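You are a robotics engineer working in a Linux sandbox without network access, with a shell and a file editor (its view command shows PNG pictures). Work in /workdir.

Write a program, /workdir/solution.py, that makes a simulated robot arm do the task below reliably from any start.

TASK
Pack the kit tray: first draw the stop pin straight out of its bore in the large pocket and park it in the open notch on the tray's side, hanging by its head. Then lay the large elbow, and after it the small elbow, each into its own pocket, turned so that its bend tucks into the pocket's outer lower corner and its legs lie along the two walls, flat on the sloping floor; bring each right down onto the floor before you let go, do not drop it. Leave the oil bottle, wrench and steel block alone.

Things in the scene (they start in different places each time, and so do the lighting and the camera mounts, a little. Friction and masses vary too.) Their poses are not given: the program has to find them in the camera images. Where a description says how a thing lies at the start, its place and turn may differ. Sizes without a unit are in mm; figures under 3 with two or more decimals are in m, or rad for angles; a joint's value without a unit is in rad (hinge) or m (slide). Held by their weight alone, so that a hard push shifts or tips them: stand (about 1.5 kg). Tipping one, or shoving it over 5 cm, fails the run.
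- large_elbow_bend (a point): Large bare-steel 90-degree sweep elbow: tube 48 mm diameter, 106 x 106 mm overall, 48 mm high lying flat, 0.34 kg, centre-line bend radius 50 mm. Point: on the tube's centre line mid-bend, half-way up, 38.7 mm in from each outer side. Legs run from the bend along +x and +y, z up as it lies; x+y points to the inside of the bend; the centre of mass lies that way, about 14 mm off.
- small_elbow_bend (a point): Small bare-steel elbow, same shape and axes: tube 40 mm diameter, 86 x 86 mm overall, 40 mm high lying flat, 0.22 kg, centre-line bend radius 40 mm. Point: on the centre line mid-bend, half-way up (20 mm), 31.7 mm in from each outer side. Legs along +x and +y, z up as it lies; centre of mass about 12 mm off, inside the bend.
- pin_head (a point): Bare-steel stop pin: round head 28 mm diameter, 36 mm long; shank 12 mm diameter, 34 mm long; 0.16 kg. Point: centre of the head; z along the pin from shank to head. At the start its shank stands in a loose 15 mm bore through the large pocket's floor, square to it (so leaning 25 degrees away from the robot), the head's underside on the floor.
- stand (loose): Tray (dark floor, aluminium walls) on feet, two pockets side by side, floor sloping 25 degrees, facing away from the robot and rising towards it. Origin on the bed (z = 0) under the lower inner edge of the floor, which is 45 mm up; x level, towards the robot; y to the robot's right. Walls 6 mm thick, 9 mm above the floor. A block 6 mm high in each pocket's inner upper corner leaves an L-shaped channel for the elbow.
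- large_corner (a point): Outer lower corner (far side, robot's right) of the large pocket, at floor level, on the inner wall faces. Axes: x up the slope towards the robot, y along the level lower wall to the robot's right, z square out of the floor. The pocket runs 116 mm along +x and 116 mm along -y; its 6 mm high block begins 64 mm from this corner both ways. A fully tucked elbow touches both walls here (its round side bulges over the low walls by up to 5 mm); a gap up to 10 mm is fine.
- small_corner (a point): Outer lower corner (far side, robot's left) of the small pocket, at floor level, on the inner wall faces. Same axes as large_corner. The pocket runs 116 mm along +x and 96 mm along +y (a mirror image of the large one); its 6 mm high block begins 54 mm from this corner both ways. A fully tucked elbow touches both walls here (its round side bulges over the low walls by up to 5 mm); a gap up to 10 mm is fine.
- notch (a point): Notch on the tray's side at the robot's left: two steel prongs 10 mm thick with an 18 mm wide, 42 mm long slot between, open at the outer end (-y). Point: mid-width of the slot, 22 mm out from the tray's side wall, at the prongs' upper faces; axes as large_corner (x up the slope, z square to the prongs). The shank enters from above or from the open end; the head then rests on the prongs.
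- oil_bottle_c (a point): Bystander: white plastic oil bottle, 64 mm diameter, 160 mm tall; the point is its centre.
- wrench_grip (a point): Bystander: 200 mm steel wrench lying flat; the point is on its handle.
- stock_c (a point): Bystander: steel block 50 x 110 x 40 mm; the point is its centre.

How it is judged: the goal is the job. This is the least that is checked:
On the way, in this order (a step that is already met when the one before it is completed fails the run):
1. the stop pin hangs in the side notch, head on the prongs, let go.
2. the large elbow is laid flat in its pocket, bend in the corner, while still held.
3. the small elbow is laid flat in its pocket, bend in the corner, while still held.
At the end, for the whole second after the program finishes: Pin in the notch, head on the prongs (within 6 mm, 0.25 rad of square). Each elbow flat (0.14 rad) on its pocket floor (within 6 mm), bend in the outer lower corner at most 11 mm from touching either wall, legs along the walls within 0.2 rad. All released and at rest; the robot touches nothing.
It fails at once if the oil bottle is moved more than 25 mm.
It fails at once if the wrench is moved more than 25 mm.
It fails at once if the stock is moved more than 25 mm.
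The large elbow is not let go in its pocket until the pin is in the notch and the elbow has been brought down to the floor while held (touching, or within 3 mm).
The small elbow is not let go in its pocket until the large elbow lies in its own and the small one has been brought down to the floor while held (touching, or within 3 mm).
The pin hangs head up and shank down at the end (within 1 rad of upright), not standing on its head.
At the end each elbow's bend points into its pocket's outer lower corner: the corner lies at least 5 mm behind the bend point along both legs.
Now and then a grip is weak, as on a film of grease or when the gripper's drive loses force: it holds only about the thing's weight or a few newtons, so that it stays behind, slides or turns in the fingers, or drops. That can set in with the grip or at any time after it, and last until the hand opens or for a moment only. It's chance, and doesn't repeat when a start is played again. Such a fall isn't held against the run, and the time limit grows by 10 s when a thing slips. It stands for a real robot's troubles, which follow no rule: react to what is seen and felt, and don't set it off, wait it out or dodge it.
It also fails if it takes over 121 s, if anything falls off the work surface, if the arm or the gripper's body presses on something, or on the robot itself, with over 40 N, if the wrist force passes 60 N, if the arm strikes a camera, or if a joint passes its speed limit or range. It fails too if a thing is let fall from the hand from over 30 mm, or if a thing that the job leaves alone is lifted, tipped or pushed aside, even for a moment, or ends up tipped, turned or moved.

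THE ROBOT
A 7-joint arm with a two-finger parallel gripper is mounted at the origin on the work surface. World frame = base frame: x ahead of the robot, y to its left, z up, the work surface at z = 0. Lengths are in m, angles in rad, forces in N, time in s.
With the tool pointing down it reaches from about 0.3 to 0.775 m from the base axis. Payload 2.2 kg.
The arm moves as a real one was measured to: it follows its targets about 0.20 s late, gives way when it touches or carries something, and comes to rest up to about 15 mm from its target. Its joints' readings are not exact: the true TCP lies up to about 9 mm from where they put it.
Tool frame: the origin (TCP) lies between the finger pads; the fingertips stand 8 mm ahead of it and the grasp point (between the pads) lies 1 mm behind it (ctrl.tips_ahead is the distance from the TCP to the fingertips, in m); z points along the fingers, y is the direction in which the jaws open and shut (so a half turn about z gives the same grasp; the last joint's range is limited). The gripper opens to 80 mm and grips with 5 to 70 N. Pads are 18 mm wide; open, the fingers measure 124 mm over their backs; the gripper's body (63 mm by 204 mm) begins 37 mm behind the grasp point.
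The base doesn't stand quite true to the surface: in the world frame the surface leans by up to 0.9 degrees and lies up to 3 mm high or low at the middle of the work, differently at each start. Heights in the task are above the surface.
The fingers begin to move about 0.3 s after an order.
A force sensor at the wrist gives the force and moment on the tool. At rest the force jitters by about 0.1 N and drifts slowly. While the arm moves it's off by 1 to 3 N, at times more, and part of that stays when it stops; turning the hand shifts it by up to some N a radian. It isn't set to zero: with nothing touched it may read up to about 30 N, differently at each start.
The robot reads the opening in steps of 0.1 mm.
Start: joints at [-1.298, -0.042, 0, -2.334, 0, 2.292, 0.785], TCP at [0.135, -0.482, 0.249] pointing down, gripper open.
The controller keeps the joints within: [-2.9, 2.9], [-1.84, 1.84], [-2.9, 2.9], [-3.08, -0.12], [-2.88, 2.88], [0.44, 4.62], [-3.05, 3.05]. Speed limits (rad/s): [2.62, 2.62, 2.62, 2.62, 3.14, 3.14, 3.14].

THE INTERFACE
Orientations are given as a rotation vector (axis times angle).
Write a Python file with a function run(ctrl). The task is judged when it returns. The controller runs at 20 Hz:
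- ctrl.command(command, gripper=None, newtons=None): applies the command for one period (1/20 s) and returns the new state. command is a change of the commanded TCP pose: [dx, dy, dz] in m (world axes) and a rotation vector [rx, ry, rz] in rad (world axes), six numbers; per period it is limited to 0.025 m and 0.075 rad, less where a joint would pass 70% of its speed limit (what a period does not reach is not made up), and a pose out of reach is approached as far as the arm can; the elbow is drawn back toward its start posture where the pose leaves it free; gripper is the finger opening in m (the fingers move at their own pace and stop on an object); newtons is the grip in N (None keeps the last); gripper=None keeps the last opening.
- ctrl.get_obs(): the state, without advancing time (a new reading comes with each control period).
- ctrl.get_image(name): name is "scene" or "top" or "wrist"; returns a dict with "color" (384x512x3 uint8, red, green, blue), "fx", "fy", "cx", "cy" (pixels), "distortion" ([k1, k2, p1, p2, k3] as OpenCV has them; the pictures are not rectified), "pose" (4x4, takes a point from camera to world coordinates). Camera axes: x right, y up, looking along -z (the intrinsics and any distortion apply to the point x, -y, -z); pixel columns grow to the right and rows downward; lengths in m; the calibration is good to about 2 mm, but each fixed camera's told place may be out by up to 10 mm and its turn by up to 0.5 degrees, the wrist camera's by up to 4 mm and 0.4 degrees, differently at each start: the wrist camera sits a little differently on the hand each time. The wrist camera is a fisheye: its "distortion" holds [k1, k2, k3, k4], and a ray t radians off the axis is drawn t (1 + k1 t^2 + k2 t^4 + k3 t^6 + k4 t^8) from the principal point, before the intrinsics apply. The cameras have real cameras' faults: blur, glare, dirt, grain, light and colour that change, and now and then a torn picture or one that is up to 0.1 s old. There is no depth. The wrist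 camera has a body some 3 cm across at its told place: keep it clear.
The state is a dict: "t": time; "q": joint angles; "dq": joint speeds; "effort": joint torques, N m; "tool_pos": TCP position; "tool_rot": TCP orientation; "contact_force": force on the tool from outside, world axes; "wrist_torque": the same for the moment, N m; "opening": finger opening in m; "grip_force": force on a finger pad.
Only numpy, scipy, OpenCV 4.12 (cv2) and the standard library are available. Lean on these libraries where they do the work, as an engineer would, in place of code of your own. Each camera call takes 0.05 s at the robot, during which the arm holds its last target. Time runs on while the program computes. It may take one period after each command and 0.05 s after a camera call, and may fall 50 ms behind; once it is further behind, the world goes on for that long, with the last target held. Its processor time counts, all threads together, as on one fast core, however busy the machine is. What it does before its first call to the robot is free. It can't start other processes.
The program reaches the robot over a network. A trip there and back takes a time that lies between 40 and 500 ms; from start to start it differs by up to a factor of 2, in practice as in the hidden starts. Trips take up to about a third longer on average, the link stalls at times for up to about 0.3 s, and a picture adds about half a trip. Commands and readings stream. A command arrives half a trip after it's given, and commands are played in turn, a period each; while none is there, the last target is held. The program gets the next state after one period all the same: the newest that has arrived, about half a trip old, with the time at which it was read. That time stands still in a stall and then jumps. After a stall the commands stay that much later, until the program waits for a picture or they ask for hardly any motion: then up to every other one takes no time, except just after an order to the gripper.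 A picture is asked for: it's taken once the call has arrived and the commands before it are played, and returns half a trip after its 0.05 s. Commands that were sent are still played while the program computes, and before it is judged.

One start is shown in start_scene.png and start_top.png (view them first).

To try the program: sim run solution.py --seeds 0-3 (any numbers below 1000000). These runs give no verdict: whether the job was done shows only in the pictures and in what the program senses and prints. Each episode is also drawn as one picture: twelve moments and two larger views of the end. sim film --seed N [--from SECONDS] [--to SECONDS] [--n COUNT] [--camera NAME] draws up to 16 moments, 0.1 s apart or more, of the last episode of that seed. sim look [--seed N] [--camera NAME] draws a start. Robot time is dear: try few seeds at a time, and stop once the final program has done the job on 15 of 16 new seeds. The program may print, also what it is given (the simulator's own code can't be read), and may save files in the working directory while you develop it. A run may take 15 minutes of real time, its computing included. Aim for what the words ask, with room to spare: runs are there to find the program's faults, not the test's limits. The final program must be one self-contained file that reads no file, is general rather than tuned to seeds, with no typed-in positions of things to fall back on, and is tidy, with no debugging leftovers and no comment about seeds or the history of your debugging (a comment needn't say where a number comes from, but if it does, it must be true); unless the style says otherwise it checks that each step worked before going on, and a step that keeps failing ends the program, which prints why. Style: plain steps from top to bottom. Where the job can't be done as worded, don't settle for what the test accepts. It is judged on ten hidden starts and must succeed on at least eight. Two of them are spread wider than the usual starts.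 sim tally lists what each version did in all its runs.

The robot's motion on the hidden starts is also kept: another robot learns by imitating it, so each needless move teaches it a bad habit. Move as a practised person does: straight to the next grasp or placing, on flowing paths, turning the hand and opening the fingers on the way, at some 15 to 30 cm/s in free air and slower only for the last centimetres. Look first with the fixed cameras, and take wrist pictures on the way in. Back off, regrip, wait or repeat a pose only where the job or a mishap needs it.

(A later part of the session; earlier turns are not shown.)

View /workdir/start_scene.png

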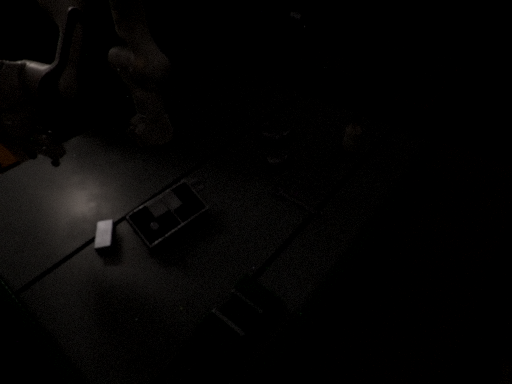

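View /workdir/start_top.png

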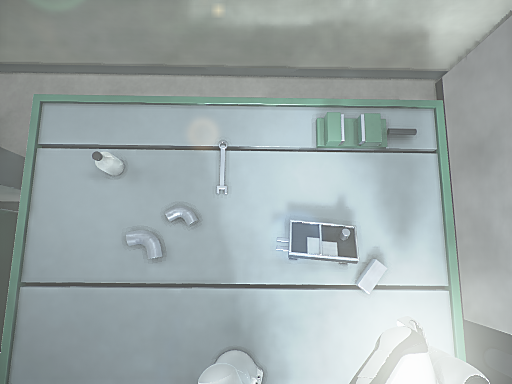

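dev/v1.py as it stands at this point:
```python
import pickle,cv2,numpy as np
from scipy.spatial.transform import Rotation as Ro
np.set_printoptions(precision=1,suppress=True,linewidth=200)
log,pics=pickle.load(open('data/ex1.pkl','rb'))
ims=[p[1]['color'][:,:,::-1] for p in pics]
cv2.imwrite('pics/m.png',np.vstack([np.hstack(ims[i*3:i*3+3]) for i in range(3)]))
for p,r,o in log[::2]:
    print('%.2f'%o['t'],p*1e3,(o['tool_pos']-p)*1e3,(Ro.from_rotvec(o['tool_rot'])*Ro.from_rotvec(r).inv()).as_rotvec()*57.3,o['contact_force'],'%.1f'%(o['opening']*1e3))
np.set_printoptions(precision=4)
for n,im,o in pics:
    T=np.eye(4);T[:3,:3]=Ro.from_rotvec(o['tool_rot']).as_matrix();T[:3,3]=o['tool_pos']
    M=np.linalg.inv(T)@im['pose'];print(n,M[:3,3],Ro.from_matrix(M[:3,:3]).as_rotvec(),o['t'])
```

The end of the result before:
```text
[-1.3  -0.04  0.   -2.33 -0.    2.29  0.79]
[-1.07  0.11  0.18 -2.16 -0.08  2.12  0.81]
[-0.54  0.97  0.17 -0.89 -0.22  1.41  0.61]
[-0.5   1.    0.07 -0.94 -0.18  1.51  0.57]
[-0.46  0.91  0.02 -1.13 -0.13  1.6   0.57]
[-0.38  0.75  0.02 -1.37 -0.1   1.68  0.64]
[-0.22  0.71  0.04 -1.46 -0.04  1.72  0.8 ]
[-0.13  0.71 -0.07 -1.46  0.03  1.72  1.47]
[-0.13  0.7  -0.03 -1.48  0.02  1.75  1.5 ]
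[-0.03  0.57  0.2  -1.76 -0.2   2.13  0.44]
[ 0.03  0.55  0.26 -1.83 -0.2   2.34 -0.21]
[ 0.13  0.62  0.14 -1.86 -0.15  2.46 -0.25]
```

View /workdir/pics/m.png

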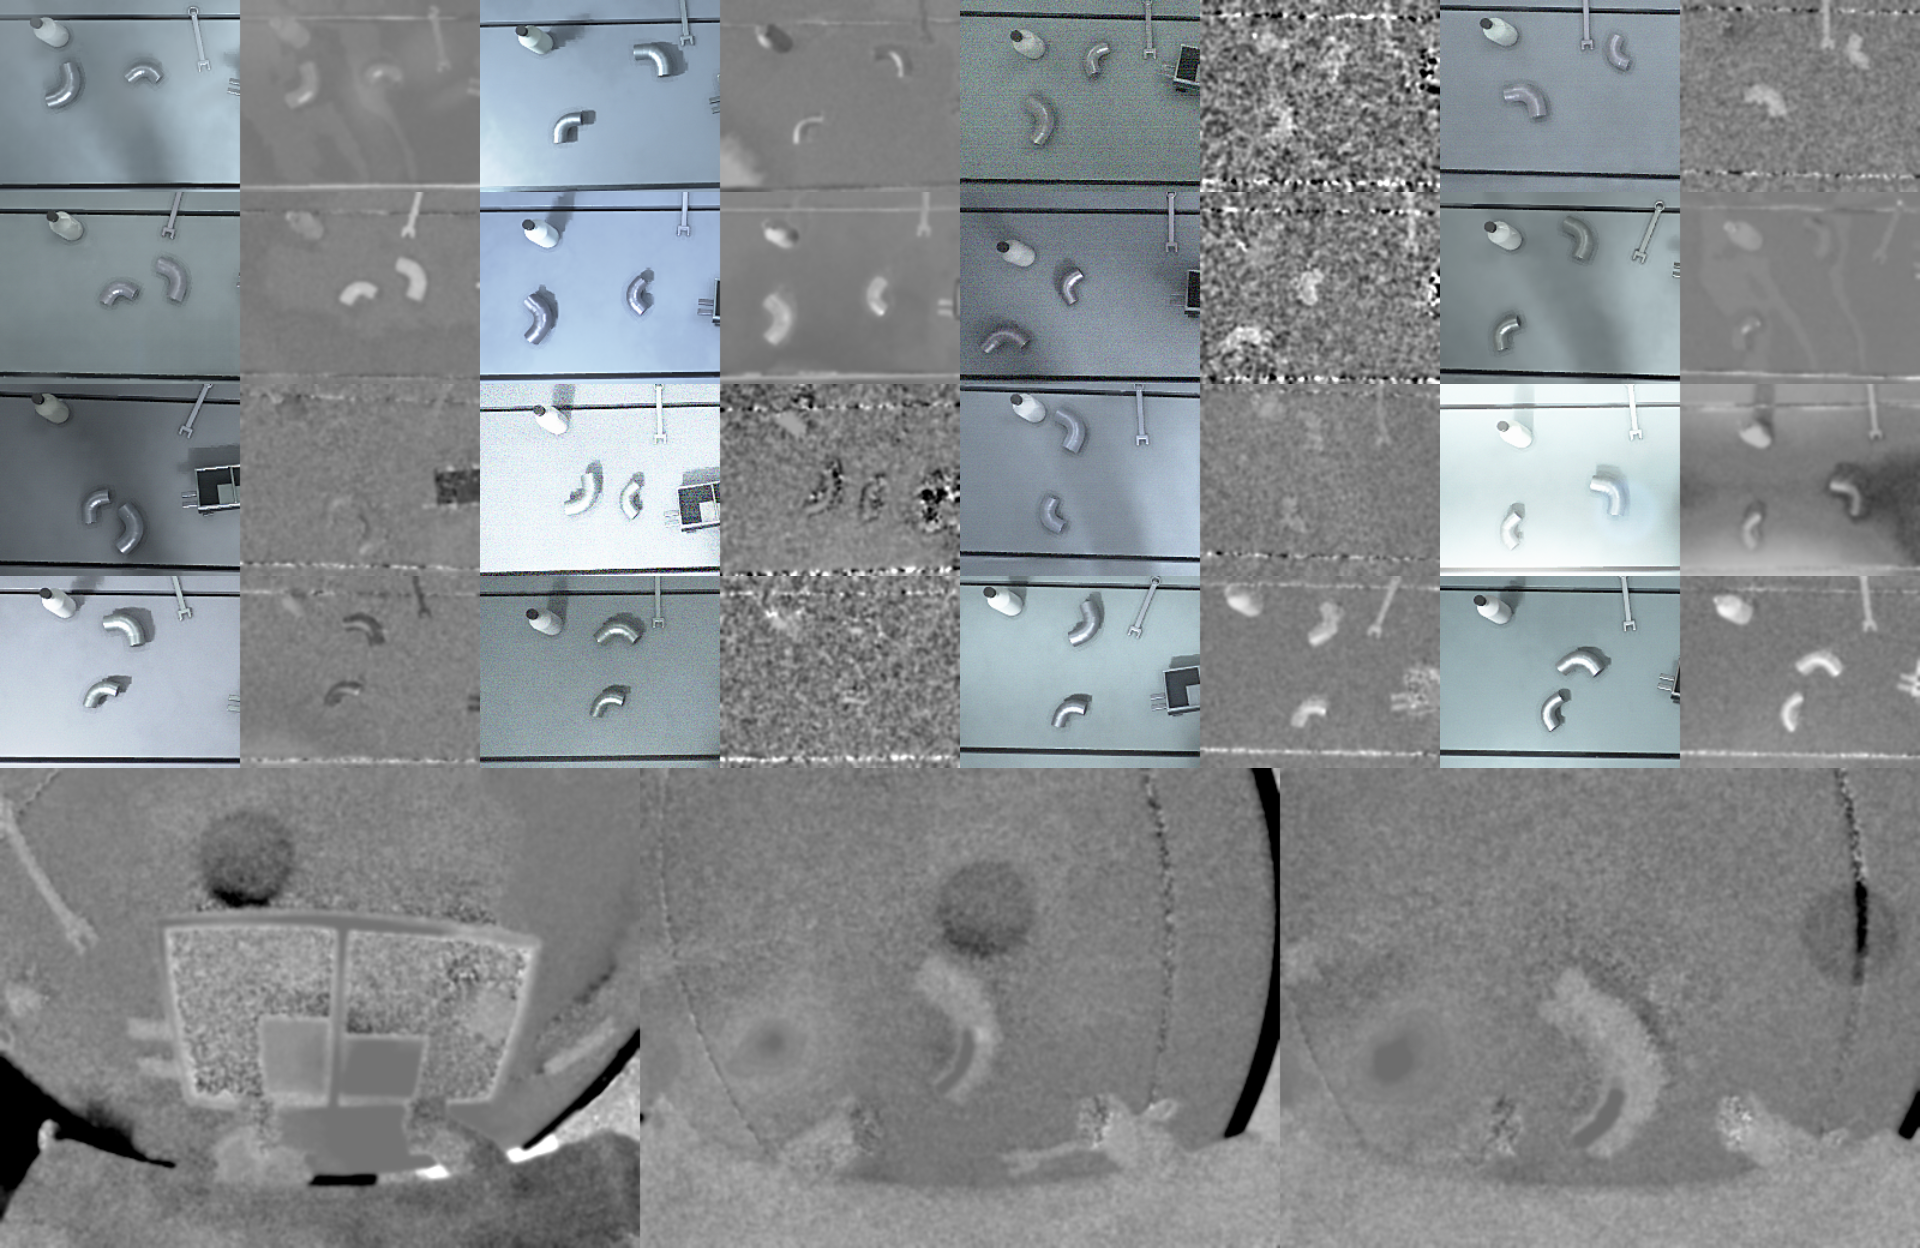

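```bash
cd /workdir; cat > dev/vis.py <<'E'
import cv2
import numpy as np
from scipy.optimize import least_squares, minimize
from scipy.spatial.transform import Rotation

MM = 1e-3
UP = np.array([0.0, 0.0, 1.0])
SLOPE = np.radians(25)


def unit(v):
    return v / np.linalg.norm(v, axis=-1, keepdims=True)


def frame(position=(0, 0, 0), turn=(0, 0, 0)):
    """4x4 pose from a position and a rotation vector."""
    pose = np.eye(4)
    pose[:3, :3] = cv2.Rodrigues(np.array(turn, float))[0]
    pose[:3, 3] = position
    return pose


def apply(pose, points):
    return np.asarray(points) @ pose[:3, :3].T + pose[:3, 3]


def wrap(angle):
    return (angle + np.pi) % (2 * np.pi) - np.pi


def sample(image, pixels):
    """Bilinear image values at an (a, b, 2) array of pixel positions; zero outside."""
    return cv2.remap(image, np.asarray(pixels, np.float32), None, cv2.INTER_LINEAR)


class View:
    def __init__(self, shot, fisheye=False):
        self.grey = shot["color"].astype(np.float32).mean(axis=2)
        self.pose = np.array(shot["pose"]) @ np.diag([1.0, -1, -1, 1])
        self.K = np.array([[shot["fx"], 0, shot["cx"]], [0, shot["fy"], shot["cy"]], [0, 0, 1]])
        self.distortion = np.array(shot["distortion"], float)
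        self.fisheye = fisheye

    @property
    def eye(self):
        return self.pose[:3, 3]

    def project(self, points):
        local = ((points - self.eye) @ self.pose[:3, :3]).reshape(1, -1, 3)
        local[..., 2] = np.maximum(local[..., 2], 1e-3)
        zero = np.zeros(3)
        if self.fisheye:
            pixels = cv2.fisheye.distortPoints(local[..., :2] / local[..., 2:], self.K, self.distortion)
        else:
            pixels = cv2.projectPoints(local, zero, zero, self.K, self.distortion)[0]
        return pixels.reshape(points.shape[:-1] + (2,))


CELL = 3 * MM
AREA = np.array([[0.2, -0.6], [0.9, 0.6]])
MAP_SIZE = tuple(np.round((AREA[1] - AREA[0])[::-1] / CELL).astype(int))


def plan_view(view, height):
    """The picture as a map of the level plane at a height: rows along x, columns along y."""
    corners = np.array([[0, 0], [0, 1], [1, 1], [1, 0]]) * (AREA[1] - AREA[0])
    pixels = view.project(np.c_[AREA[0] + corners, np.full(4, height)])
    H = cv2.getPerspectiveTransform(np.float32(pixels), np.float32(corners[:, ::-1] / CELL))
    return cv2.warpPerspective(view.grey, H, MAP_SIZE, flags=cv2.INTER_CUBIC, borderMode=cv2.BORDER_REPLICATE)


def edge_field(grey, blur, softness):
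    """Edge direction as a doubled angle (two channels), its size saturating at 1."""
    smooth = cv2.GaussianBlur(grey, (0, 0), blur)
    gx, gy = cv2.Sobel(smooth, -1, 1, 0, scale=0.125), cv2.Sobel(smooth, -1, 0, 1, scale=0.125)
    power = gx * gx + gy * gy
    floor = 3 * np.median(power[::4, ::4]) + softness ** 2
    return np.dstack([gx * gx - gy * gy, 2 * gx * gy]) / (power + floor)[..., None]


class Elbow:
    def __init__(self, name, radius, bend, overall):
        self.name, self.radius, self.bend = name, radius * MM, bend * MM
        self.leg = (overall - bend - radius) * MM
        self.centre = np.array([1, 1, 0]) * self.bend / np.sqrt(2)

    def centre_line(self, s):
        arc = np.clip(s / self.bend, -np.pi / 4, np.pi / 4)
        a = arc + 1.25 * np.pi
        out = np.c_[np.cos(a), np.sin(a), 0 * a]
        along = np.cross(UP, out)
        return self.centre + self.bend * out + (s - arc * self.bend)[:, None] * along, along, out

    @property
    def half(self):
        return np.pi / 4 * self.bend + self.leg

    def flat_outline(self):
        c, t, o = self.centre_line(np.linspace(-self.half, self.half, 60))
        k = np.linspace(-1, 1, 18)[:, None] * self.radius
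        P = np.vstack([c + o * self.radius, c - o * self.radius, c[0] + k * o[0], c[-1] + k * o[-1]])
        N = np.vstack([o, o, np.tile(t[0], (18, 1)), np.tile(t[-1], (18, 1))])
        return P, N

LARGE = Elbow('large', 24, 50, 106)
SMALL = Elbow('small', 20, 40, 86)

def elbow_scores(view, elbow):
    field = edge_field(plan_view(view, elbow.radius), 0.7, 2.5)
    P, N = elbow.flat_outline()
    yaws = np.radians(np.arange(0, 360, 10))
    R = 27
    out = []
    for yaw in yaws:
        pose = frame(turn=UP * yaw)
        p, n = apply(pose, P), apply(pose, N)
        ij = np.round(p[:, :2] / CELL).astype(int) + R
        T = np.zeros((2 * R + 1, 2 * R + 1, 2), np.float32)
        np.add.at(T, (ij[:, 0], ij[:, 1]), np.c_[n[:, 1] ** 2 - n[:, 0] ** 2, 2 * n[:, 0] * n[:, 1]] / len(P))
        out.append(cv2.matchTemplate(field, T, cv2.TM_CCORR))
    out = np.array(out)
    best, arg = out.max(0), out.argmax(0)
    res = []
    for k in range(4):
        i, j = np.unravel_index(best.argmax(), best.shape)
        res.append((best[i, j], *(AREA[0] + (np.array([i, j]) + R) * CELL), yaws[arg[i, j]]))
        cv2.circle(best, (int(j), int(i)), 20, 0, -1)
    return res
E
cat > dev/t1.py <<'E'
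import sys,pickle,time;sys.path.insert(0,'dev')
from vis import *
cv2.setNumThreads(1)
base=pickle.load(open('data/c0_0.pkl','rb'))['top'][0]
tiles=[]
for s in range(40):
    im=cv2.imread(f'data/look/top_{s}.png'); v=View(dict(base,color=im[:,:,::-1]))
    big=cv2.resize(im,None,fx=2,fy=2,interpolation=cv2.INTER_CUBIC); t=time.time()
    txt=''
    for e,c in((LARGE,(0,0,255)),(SMALL,(0,255,0))):
        r=elbow_scores(v,e); txt+=' | '+' '.join('%.2f(%.2f,%.2f)'%x[:3] for x in r)
        sc,x,y,a=r[0]
        for u in v.project(apply(frame((x,y,e.radius),UP*a),e.flat_outline()[0][::4])): cv2.circle(big,tuple(np.int32(u*2+1)),1,c,-1)
    print(s,'%.2f'%(time.time()-t),txt); tiles.append(big[280:560,160:520])
cv2.imwrite('pics/m.png',np.vstack([np.hstack(tiles[i*5:i*5+5]) for i in range(8)]))
E
python3 dev/t1.py
```

View /workdir/pics/m.png

```text
0 2.94  | 0.59(0.55,-0.22) 0.57(0.60,-0.18) 0.54(0.53,-0.31) 0.46(0.55,0.39) | 0.51(0.59,-0.18) 0.49(0.63,0.15) 0.46(0.59,0.40) 0.45(0.56,-0.31)
1 2.85  | 0.57(0.67,0.08) 0.56(0.55,-0.22) 0.52(0.57,-0.16) 0.52(0.48,0.31) | 0.70(0.47,0.31) 0.61(0.65,0.08) 0.57(0.57,-0.16) 0.45(0.74,0.43)
2 2.92  | 0.51(0.60,-0.14) 0.44(0.65,-0.09) 0.44(0.62,-0.22) 0.38(0.66,0.21) | 0.46(0.67,0.20) 0.46(0.65,-0.10) 0.42(0.55,-0.19) 0.42(0.61,-0.16)
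3 2.83  | 0.57(0.58,-0.22) 0.57(0.55,-0.28) 0.53(0.55,-0.36) 0.52(0.66,0.09) | 0.52(0.58,-0.22) 0.51(0.66,0.09) 0.49(0.53,0.34) 0.47(0.57,-0.36)
4 2.83  | 0.58(0.55,-0.25) 0.52(0.57,0.07) 0.52(0.53,-0.33) 0.50(0.59,-0.20) | 0.63(0.55,0.25) 0.59(0.59,-0.20) 0.53(0.57,0.08) 0.47(0.78,-0.48)
5 2.82  | 0.60(0.49,-0.19) 0.57(0.53,-0.14) 0.56(0.52,0.15) 0.55(0.51,-0.28) | 0.65(0.52,0.14) 0.63(0.52,-0.15) 0.58(0.44,0.41) 0.45(0.77,0.43)
6 2.80  | 0.53(0.52,-0.17) 0.50(0.55,-0.12) 0.49(0.54,-0.25) 0.41(0.55,0.28) | 0.57(0.55,0.27) 0.51(0.55,-0.13) 0.45(0.79,-0.46) 0.41(0.78,-0.38)
7 2.87  | 0.60(0.58,-0.24) 0.58(0.63,-0.19) 0.54(0.60,-0.32) 0.51(0.43,0.41) | 0.65(0.42,0.39) 0.58(0.63,-0.19) 0.50(0.69,0.18) 0.48(0.60,-0.32)
8 2.80  | 0.65(0.51,-0.09) 0.56(0.41,0.19) 0.54(0.54,-0.03) 0.54(0.55,-0.17) | 0.65(0.48,0.32) 0.54(0.39,0.19) 0.54(0.54,-0.04) 0.41(0.32,-0.46)
9 2.84  | 0.63(0.46,-0.09) 0.48(0.49,-0.03) 0.48(0.50,-0.16) 0.45(0.55,-0.10) | 0.62(0.49,0.16) 0.49(0.80,-0.32) 0.48(0.49,-0.04) 0.44(0.50,0.26)
10 2.82  | 0.55(0.57,-0.22) 0.55(0.52,-0.26) 0.54(0.70,0.26) 0.52(0.50,-0.35) | 0.57(0.45,0.32) 0.55(0.56,-0.22) 0.55(0.70,0.26) 0.43(0.77,0.36)
11 2.82  | 0.55(0.49,-0.27) 0.53(0.51,0.09) 0.47(0.54,-0.22) 0.46(0.51,-0.33) | 0.64(0.40,0.39) 0.56(0.51,0.09) 0.50(0.54,-0.22) 0.45(0.74,0.43)
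12 2.87  | 0.60(0.49,-0.17) 0.58(0.68,0.22) 0.54(0.45,-0.22) 0.49(0.47,-0.31) | 0.60(0.49,0.30) 0.58(0.67,0.22) 0.54(0.49,-0.18) 0.43(0.75,0.14)
13 2.87  | 0.50(0.52,-0.26) 0.44(0.67,0.18) 0.42(0.48,0.23) 0.42(0.56,-0.21) | 0.52(0.47,0.22) 0.47(0.55,-0.21) 0.45(0.67,0.20) 0.45(0.54,-0.34)
14 2.86  | 0.65(0.51,-0.05) 0.61(0.49,-0.11) 0.56(0.69,0.21) 0.56(0.45,0.28) | 0.61(0.43,0.27) 0.57(0.51,-0.06) 0.49(0.67,0.22) 0.46(0.79,0.45)
15 3.12  | 0.60(0.55,-0.15) 0.60(0.58,0.17) 0.60(0.50,-0.19) 0.55(0.45,0.25) | 0.72(0.43,0.27) 0.61(0.57,0.17) 0.57(0.54,-0.15) 0.45(0.47,-0.16)
16 2.90  | 0.61(0.44,-0.08) 0.56(0.47,-0.02) 0.46(0.47,-0.14) 0.44(0.60,0.16) | 0.63(0.53,0.42) 0.52(0.47,-0.04) 0.45(0.57,0.20) 0.42(0.52,-0.08)
17 2.90  | 0.71(0.63,0.07) 0.61(0.49,-0.18) 0.59(0.53,-0.13) 0.51(0.52,-0.26) | 0.63(0.53,-0.13) 0.57(0.62,0.05) 0.52(0.47,0.36) 0.46(0.80,-0.43)
18 2.88  | 0.61(0.52,-0.14) 0.60(0.47,-0.19) 0.54(0.67,0.06) 0.52(0.49,-0.27) | 0.57(0.67,0.06) 0.55(0.42,0.20) 0.54(0.51,-0.14) 0.47(0.75,0.39)
19 2.87  | 0.56(0.60,-0.12) 0.54(0.46,0.43) 0.52(0.65,-0.07) 0.50(0.62,-0.20) | 0.54(0.65,-0.07) 0.53(0.46,0.43) 0.51(0.55,0.12) 0.50(0.75,0.42)
20 3.01  | 0.63(0.54,0.20) 0.62(0.59,-0.07) 0.52(0.68,0.12) 0.52(0.56,-0.12) | 0.72(0.69,0.11) 0.51(0.59,-0.07) 0.50(0.66,0.42) 0.49(0.53,0.20)
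21 2.86  | 0.66(0.53,0.26) 0.55(0.36,0.24) 0.54(0.60,-0.13) 0.52(0.55,-0.18) | 0.64(0.52,0.25) 0.55(0.36,0.22) 0.52(0.75,0.46) 0.50(0.60,-0.13)
22 2.88  | 0.55(0.67,0.14) 0.55(0.46,-0.38) 0.54(0.42,-0.31) 0.52(0.45,-0.25) | 0.65(0.50,0.19) 0.53(0.68,0.15) 0.44(0.74,0.42) 0.44(0.80,-0.34)
23 3.39  | 0.57(0.56,0.31) 0.57(0.50,-0.24) 0.54(0.71,0.22) 0.52(0.54,-0.19) | 0.58(0.54,-0.20) 0.58(0.54,0.30) 0.56(0.80,0.46) 0.56(0.71,0.23)
24 2.89  | 0.60(0.51,-0.10) 0.58(0.47,-0.15) 0.54(0.42,0.20) 0.53(0.55,0.12) | 0.64(0.55,0.11) 0.56(0.51,-0.10) 0.50(0.42,0.22) 0.45(0.65,0.41)
25 3.20  | 0.54(0.56,-0.24) 0.53(0.55,0.08) 0.49(0.59,-0.19) 0.47(0.39,0.23) | 0.55(0.39,0.22) 0.54(0.59,-0.19) 0.51(0.54,0.10) 0.46(0.76,0.38)
26 3.11  | 0.63(0.58,-0.12) 0.60(0.46,0.34) 0.58(0.61,-0.07) 0.57(0.55,0.05) | 0.65(0.44,0.34) 0.56(0.61,-0.07) 0.55(0.55,0.06) 0.46(0.78,0.41)
27 2.86  | 0.61(0.49,-0.06) 0.61(0.45,-0.11) 0.56(0.51,0.16) 0.55(0.44,-0.20) | 0.57(0.49,0.16) 0.57(0.49,-0.06) 0.56(0.49,0.37) 0.46(0.80,-0.40)
28 2.85  | 0.61(0.50,-0.24) 0.58(0.63,0.08) 0.57(0.55,-0.19) 0.54(0.49,-0.33) | 0.58(0.55,-0.20) 0.57(0.63,0.09) 0.57(0.52,0.29) 0.51(0.75,0.45)
29 2.86  | 0.72(0.60,0.21) 0.62(0.56,-0.03) 0.58(0.52,-0.08) 0.55(0.48,0.20) | 0.83(0.48,0.20) 0.59(0.59,0.23) 0.54(0.56,-0.03) 0.48(0.54,-0.16)
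30 2.84  | 0.58(0.46,-0.25) 0.55(0.49,-0.19) 0.55(0.45,0.41) 0.50(0.50,0.29) | 0.64(0.48,0.31) 0.59(0.45,0.41) 0.55(0.49,-0.20) 0.44(0.50,0.25)
31 3.12  | 0.56(0.43,-0.20) 0.47(0.46,-0.15) 0.43(0.69,0.23) 0.42(0.43,-0.30) | 0.57(0.69,0.22) 0.56(0.52,0.25) 0.46(0.46,-0.16) 0.44(0.44,-0.23)
32 2.89  | 0.59(0.57,-0.16) 0.57(0.62,0.15) 0.55(0.61,-0.10) 0.53(0.58,0.37) | 0.57(0.57,0.38) 0.54(0.62,0.14) 0.54(0.61,-0.11) 0.45(0.60,-0.24)
33 3.23  | 0.61(0.60,-0.08) 0.59(0.55,-0.13) 0.56(0.57,0.39) 0.50(0.55,-0.22) | 0.63(0.56,0.37) 0.48(0.53,-0.10) 0.47(0.65,0.23) 0.47(0.69,0.42)
34 3.19  | 0.59(0.48,-0.13) 0.58(0.44,-0.19) 0.56(0.49,0.21) 0.55(0.49,-0.26) | 0.61(0.51,0.21) 0.61(0.48,-0.13) 0.54(0.37,0.32) 0.52(0.49,-0.05)
35 2.83  | 0.57(0.57,0.26) 0.56(0.38,0.24) 0.51(0.53,-0.25) 0.51(0.73,0.40) | 0.60(0.55,0.27) 0.51(0.40,0.24) 0.48(0.54,-0.25) 0.47(0.75,0.41)
36 2.85  | 0.59(0.47,-0.20) 0.57(0.43,0.36) 0.55(0.44,-0.25) 0.54(0.60,0.28) | 0.59(0.42,0.35) 0.56(0.60,0.29) 0.55(0.47,-0.20) 0.47(0.66,0.29)
37 2.84  | 0.62(0.51,-0.18) 0.58(0.47,-0.24) 0.54(0.52,0.28) 0.51(0.66,0.11) | 0.64(0.65,0.12) 0.60(0.51,0.29) 0.51(0.51,-0.19) 0.50(0.79,-0.41)
38 2.86  | 0.59(0.55,-0.26) 0.54(0.59,-0.20) 0.52(0.56,-0.34) 0.50(0.52,0.04) | 0.64(0.61,0.25) 0.57(0.59,-0.20) 0.54(0.54,0.05) 0.43(0.52,-0.23)
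39 2.90  | 0.63(0.53,0.27) 0.61(0.41,0.35) 0.57(0.53,-0.10) 0.47(0.52,-0.19) | 0.69(0.52,0.25) 0.55(0.76,0.41) 0.54(0.40,0.34) 0.46(0.56,-0.06)
```

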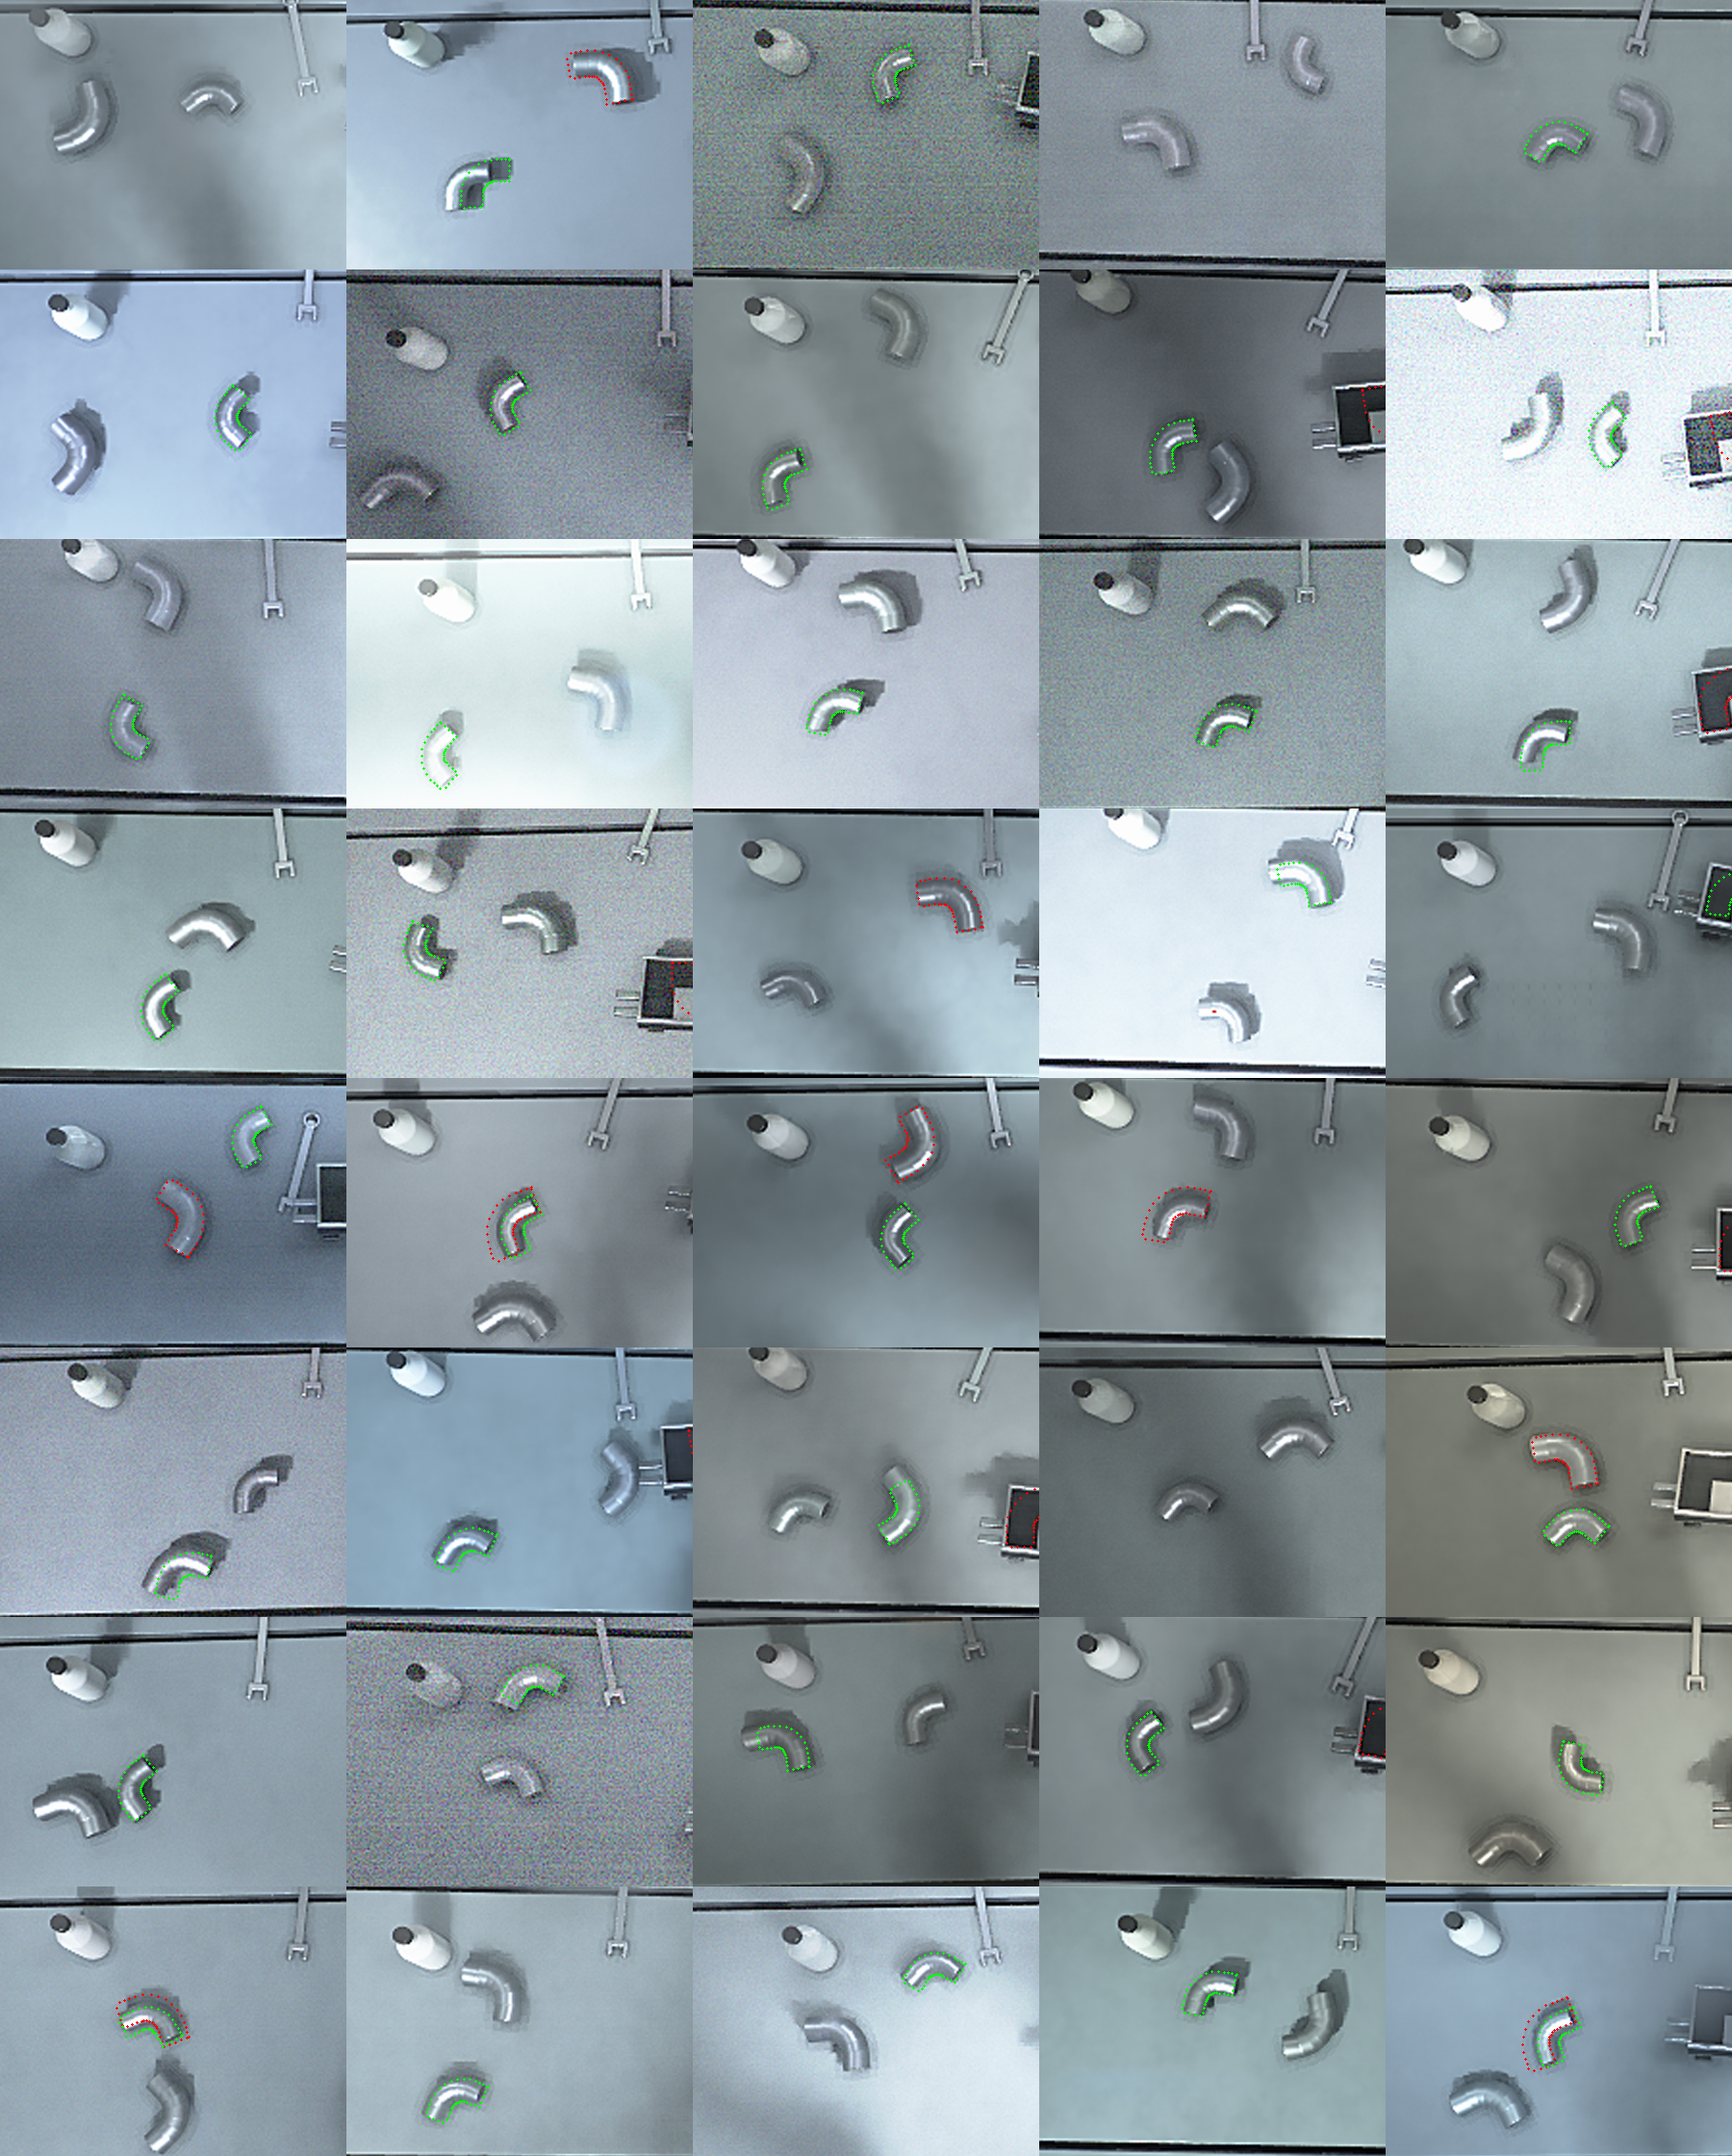

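```bash
cd /workdir; cat >> dev/vis.py <<'E'

from scipy import fft
def tube_coords(e, xy):
    rel = xy - e.centre[:2]
    a = wrap(np.arctan2(rel[..., 1], rel[..., 0]) - 1.25 * np.pi)
    arc = np.clip(a, -np.pi / 4, np.pi / 4)
    r = np.linalg.norm(rel, axis=-1)
    return arc * e.bend + r * np.sin(a - arc), r * np.cos(a - arc) - e.bend, arc + 1.25 * np.pi

def cues(grey):
    field = edge_field(grey, 0.7, 2.5)
    band = cv2.GaussianBlur(grey, (0, 0), 1.0) - cv2.GaussianBlur(grey, (0, 0), 6)
    band /= np.sqrt(cv2.GaussianBlur(band * band, (0, 0), 7) + 5 ** 2)
    return np.array([field[..., 0], field[..., 1], np.hypot(field[..., 0], field[..., 1]), band])

RAD = 32
def bands(e, yaw):
    g = np.mgrid[-RAD:RAD + 1, -RAD:RAD + 1].transpose(1, 2, 0) * CELL
    s, d, out = tube_coords(e, g @ frame(turn=UP * yaw)[:2, :2])
    s, d = (abs(s) - e.half) / MM, (abs(d) - e.radius) / MM
    soft = lambda v, lo, hi: np.clip((v - lo) / 3 + .5, 0, 1) * np.clip((hi - v) / 3 + .5, 0, 1)
    z = 0 * s
    across = np.array([-np.cos(2 * (out + yaw)), np.sin(2 * (out + yaw)), z, z])
    energy = np.array([z, z, z + 1, z]); light = np.array([z, z, z, z + 1])
    r = e.radius / MM
    reg = dict(core=soft(s, -999, -4) * soft(d, -99, -0.4 * r), rim=soft(s, -999, -2) * soft(d, -3, 3),
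               shade=soft(s, -999, 0) * soft(d, -2, 7), end=soft(s, -3, 3) * soft(d, -99, -2), tip=soft(s, -12, -3) * soft(d, -99, -0.3 * r),
               past=soft(s, 4, 16) * soft(d, -99, -2), ring=soft(np.maximum(s, d), 12, 24))
    reg = {k: v / v.sum() for k, v in reg.items()}
    return np.array([reg['core'] * across, reg['rim'] * across, -reg['end'] * across, reg['past'] * across, reg['ring'] * energy,
                     reg['core'] * light, reg['shade'] * light, reg['tip'] * light, reg['past'] * light, reg['core'] * energy], np.float32)
YAWS = np.radians(np.arange(0, 360, 10))
SH = (240, 400)
def bank(e, w):
    return np.array([np.conj(fft.rfft2(np.tensordot(w, bands(e, y), 1).astype(np.float32), SH)) for y in YAWS])
def peaks(C, B, n=5):
    out = fft.irfft2(np.einsum('acij,cij->aij', B, fft.rfft2(C, SH)), SH)[:, :C.shape[1] - 2 * RAD, :C.shape[2] - 2 * RAD]
    best = out.max(0); res = []
    for k in range(n):
        i, j = np.unravel_index(best.argmax(), best.shape)
        res.append((best[i, j], *(AREA[0] + (np.array([i, j]) + RAD) * CELL), YAWS[out[:, i, j].argmax()]))
        cv2.circle(best, (int(j), int(i)), 18, -9, -1)
    return res
E
cat > dev/t1.py <<'E'
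import sys,pickle,time;sys.path.insert(0,'dev')
from vis import *
cv2.setNumThreads(1)
base=pickle.load(open('data/c0_0.pkl','rb'))['top'][0]
tiles=[];w=np.array([.6,1,.6,-.3,-.6,.2,-.3,.15,-.15,0]);B={e:bank(e,w) for e in(LARGE,SMALL)};lab={}
for s in range(40):
    im=cv2.imread(f'data/look/top_{s}.png'); v=View(dict(base,color=im[:,:,::-1]))
    big=cv2.resize(im,None,fx=2,fy=2,interpolation=cv2.INTER_CUBIC); t=time.time()
    C=cues(plan_view(v,0.022)); L,S=peaks(C,B[LARGE]),peaks(C,B[SMALL])
    pairs=sorted([(a[0]+b[0],a,b) for a in L for b in S if np.hypot(a[1]-b[1],a[2]-b[2])>0.06],reverse=True)
    lab[s]=pairs[0][1:]
    for e,c,r in((LARGE,(0,0,255),pairs[0][1]),(SMALL,(0,255,0),pairs[0][2])):
        sc,x,y,a=r
        for u in v.project(apply(frame((x,y,e.radius),UP*a),e.flat_outline()[0][::4])): cv2.circle(big,tuple(np.int32(u*2+1)),1,c,-1)
    print(s,'%.2f'%(time.time()-t),'%.2f %.2f margin %.2f'%(pairs[0][1][0],pairs[0][2][0],pairs[0][0]-pairs[1][0]),np.round(pairs[1][1][1:3]+pairs[1][2][1:3],2)); tiles.append(big[280:560,160:520])
cv2.imwrite('pics/m.png',np.vstack([np.hstack(tiles[i*5:i*5+5]) for i in range(8)]))
pickle.dump(lab,open('data/lab.pkl','wb'))
E
python3 dev/t1.py
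```

View /workdir/pics/m.png

```text
0 0.30 1.20 1.54 margin 0.35 [ 0.7  -0.22  0.63  0.17]
1 0.10 1.67 1.77 margin 0.52 [ 0.37 -0.49  0.47  0.34]
2 0.11 1.01 1.48 margin 0.41 [ 0.64 -0.13  0.67  0.2 ]
3 0.11 1.46 1.64 margin 0.45 [ 0.38 -0.44  0.67  0.08]
4 0.11 1.60 1.51 margin 0.63 [ 0.58  0.07  0.5  -0.32]
5 0.11 1.25 1.58 margin 0.32 [0.71 0.43 0.52 0.14]
6 0.11 1.23 1.58 margin 0.49 [ 0.39 -0.44  0.55  0.27]
7 0.10 1.33 1.65 margin 0.55 [ 0.35 -0.47  0.43  0.41]
8 0.10 1.61 1.88 margin 0.64 [ 0.31 -0.48  0.48  0.32]
9 0.10 1.12 1.56 margin 0.25 [ 0.37 -0.42  0.49  0.16]
10 0.10 1.50 1.76 margin 0.65 [0.75 0.43 0.44 0.33]
11 0.10 1.52 1.52 margin 0.53 [ 0.51  0.08  0.47 -0.28]
12 0.11 1.80 1.70 margin 0.65 [ 0.69  0.22  0.42 -0.18]
13 0.11 1.39 1.53 margin 0.46 [ 0.38 -0.46  0.46  0.22]
14 0.10 1.48 1.84 margin 0.60 [0.73 0.1  0.44 0.27]
15 0.10 1.87 1.99 margin 0.98 [0.73 0.46 0.43 0.27]
16 0.11 1.14 1.51 margin 0.33 [ 0.39 -0.5   0.53  0.42]
17 0.11 1.49 1.27 margin 0.25 [ 0.63  0.07  0.46 -0.14]
18 0.11 1.45 1.35 margin 0.45 [0.4  0.19 0.67 0.06]
19 0.11 1.42 1.58 margin 0.38 [0.56 0.11 0.71 0.4 ]
20 0.11 1.90 2.15 margin 0.94 [ 0.37 -0.5   0.69  0.11]
21 0.10 1.38 1.71 margin 0.35 [0.69 0.47 0.53 0.26]
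22 0.10 1.52 1.66 margin 0.64 [ 0.36 -0.4   0.5   0.19]
23 0.10 1.51 1.67 margin 0.39 [0.72 0.21 0.76 0.43]
24 0.10 1.61 1.98 margin 0.47 [ 0.34 -0.47  0.55  0.1 ]
25 0.10 1.42 1.32 margin 0.37 [ 0.39 -0.46  0.4   0.22]
26 0.10 1.47 1.76 margin 0.39 [ 0.36 -0.5   0.44  0.34]
27 0.10 1.73 1.76 margin 0.78 [ 0.51  0.16  0.43 -0.07]
28 0.36 1.54 1.73 margin 0.59 [0.7  0.46 0.52 0.29]
29 0.11 2.18 2.20 margin 1.14 [ 0.6   0.22  0.49 -0.04]
30 0.13 1.65 1.72 margin 0.73 [0.68 0.43 0.48 0.32]
31 0.11 1.29 1.58 margin 0.35 [ 0.35 -0.45  0.52  0.24]
32 0.11 1.34 1.70 margin 0.33 [ 0.39 -0.44  0.62  0.14]
33 0.11 1.19 1.78 margin 0.33 [ 0.37 -0.48  0.57  0.38]
34 0.10 1.35 1.65 margin 0.39 [ 0.4   0.32  0.42 -0.15]
35 0.10 1.23 1.55 margin 0.22 [0.7  0.43 0.56 0.27]
36 0.11 1.41 1.60 margin 0.38 [ 0.36 -0.48  0.42  0.36]
37 0.10 1.21 1.50 margin 0.33 [ 0.5  -0.21  0.65  0.12]
38 0.11 1.41 1.78 margin 0.42 [ 0.38 -0.49  0.61  0.25]
39 0.11 1.69 1.98 margin 0.67 [0.71 0.42 0.52 0.26]
```

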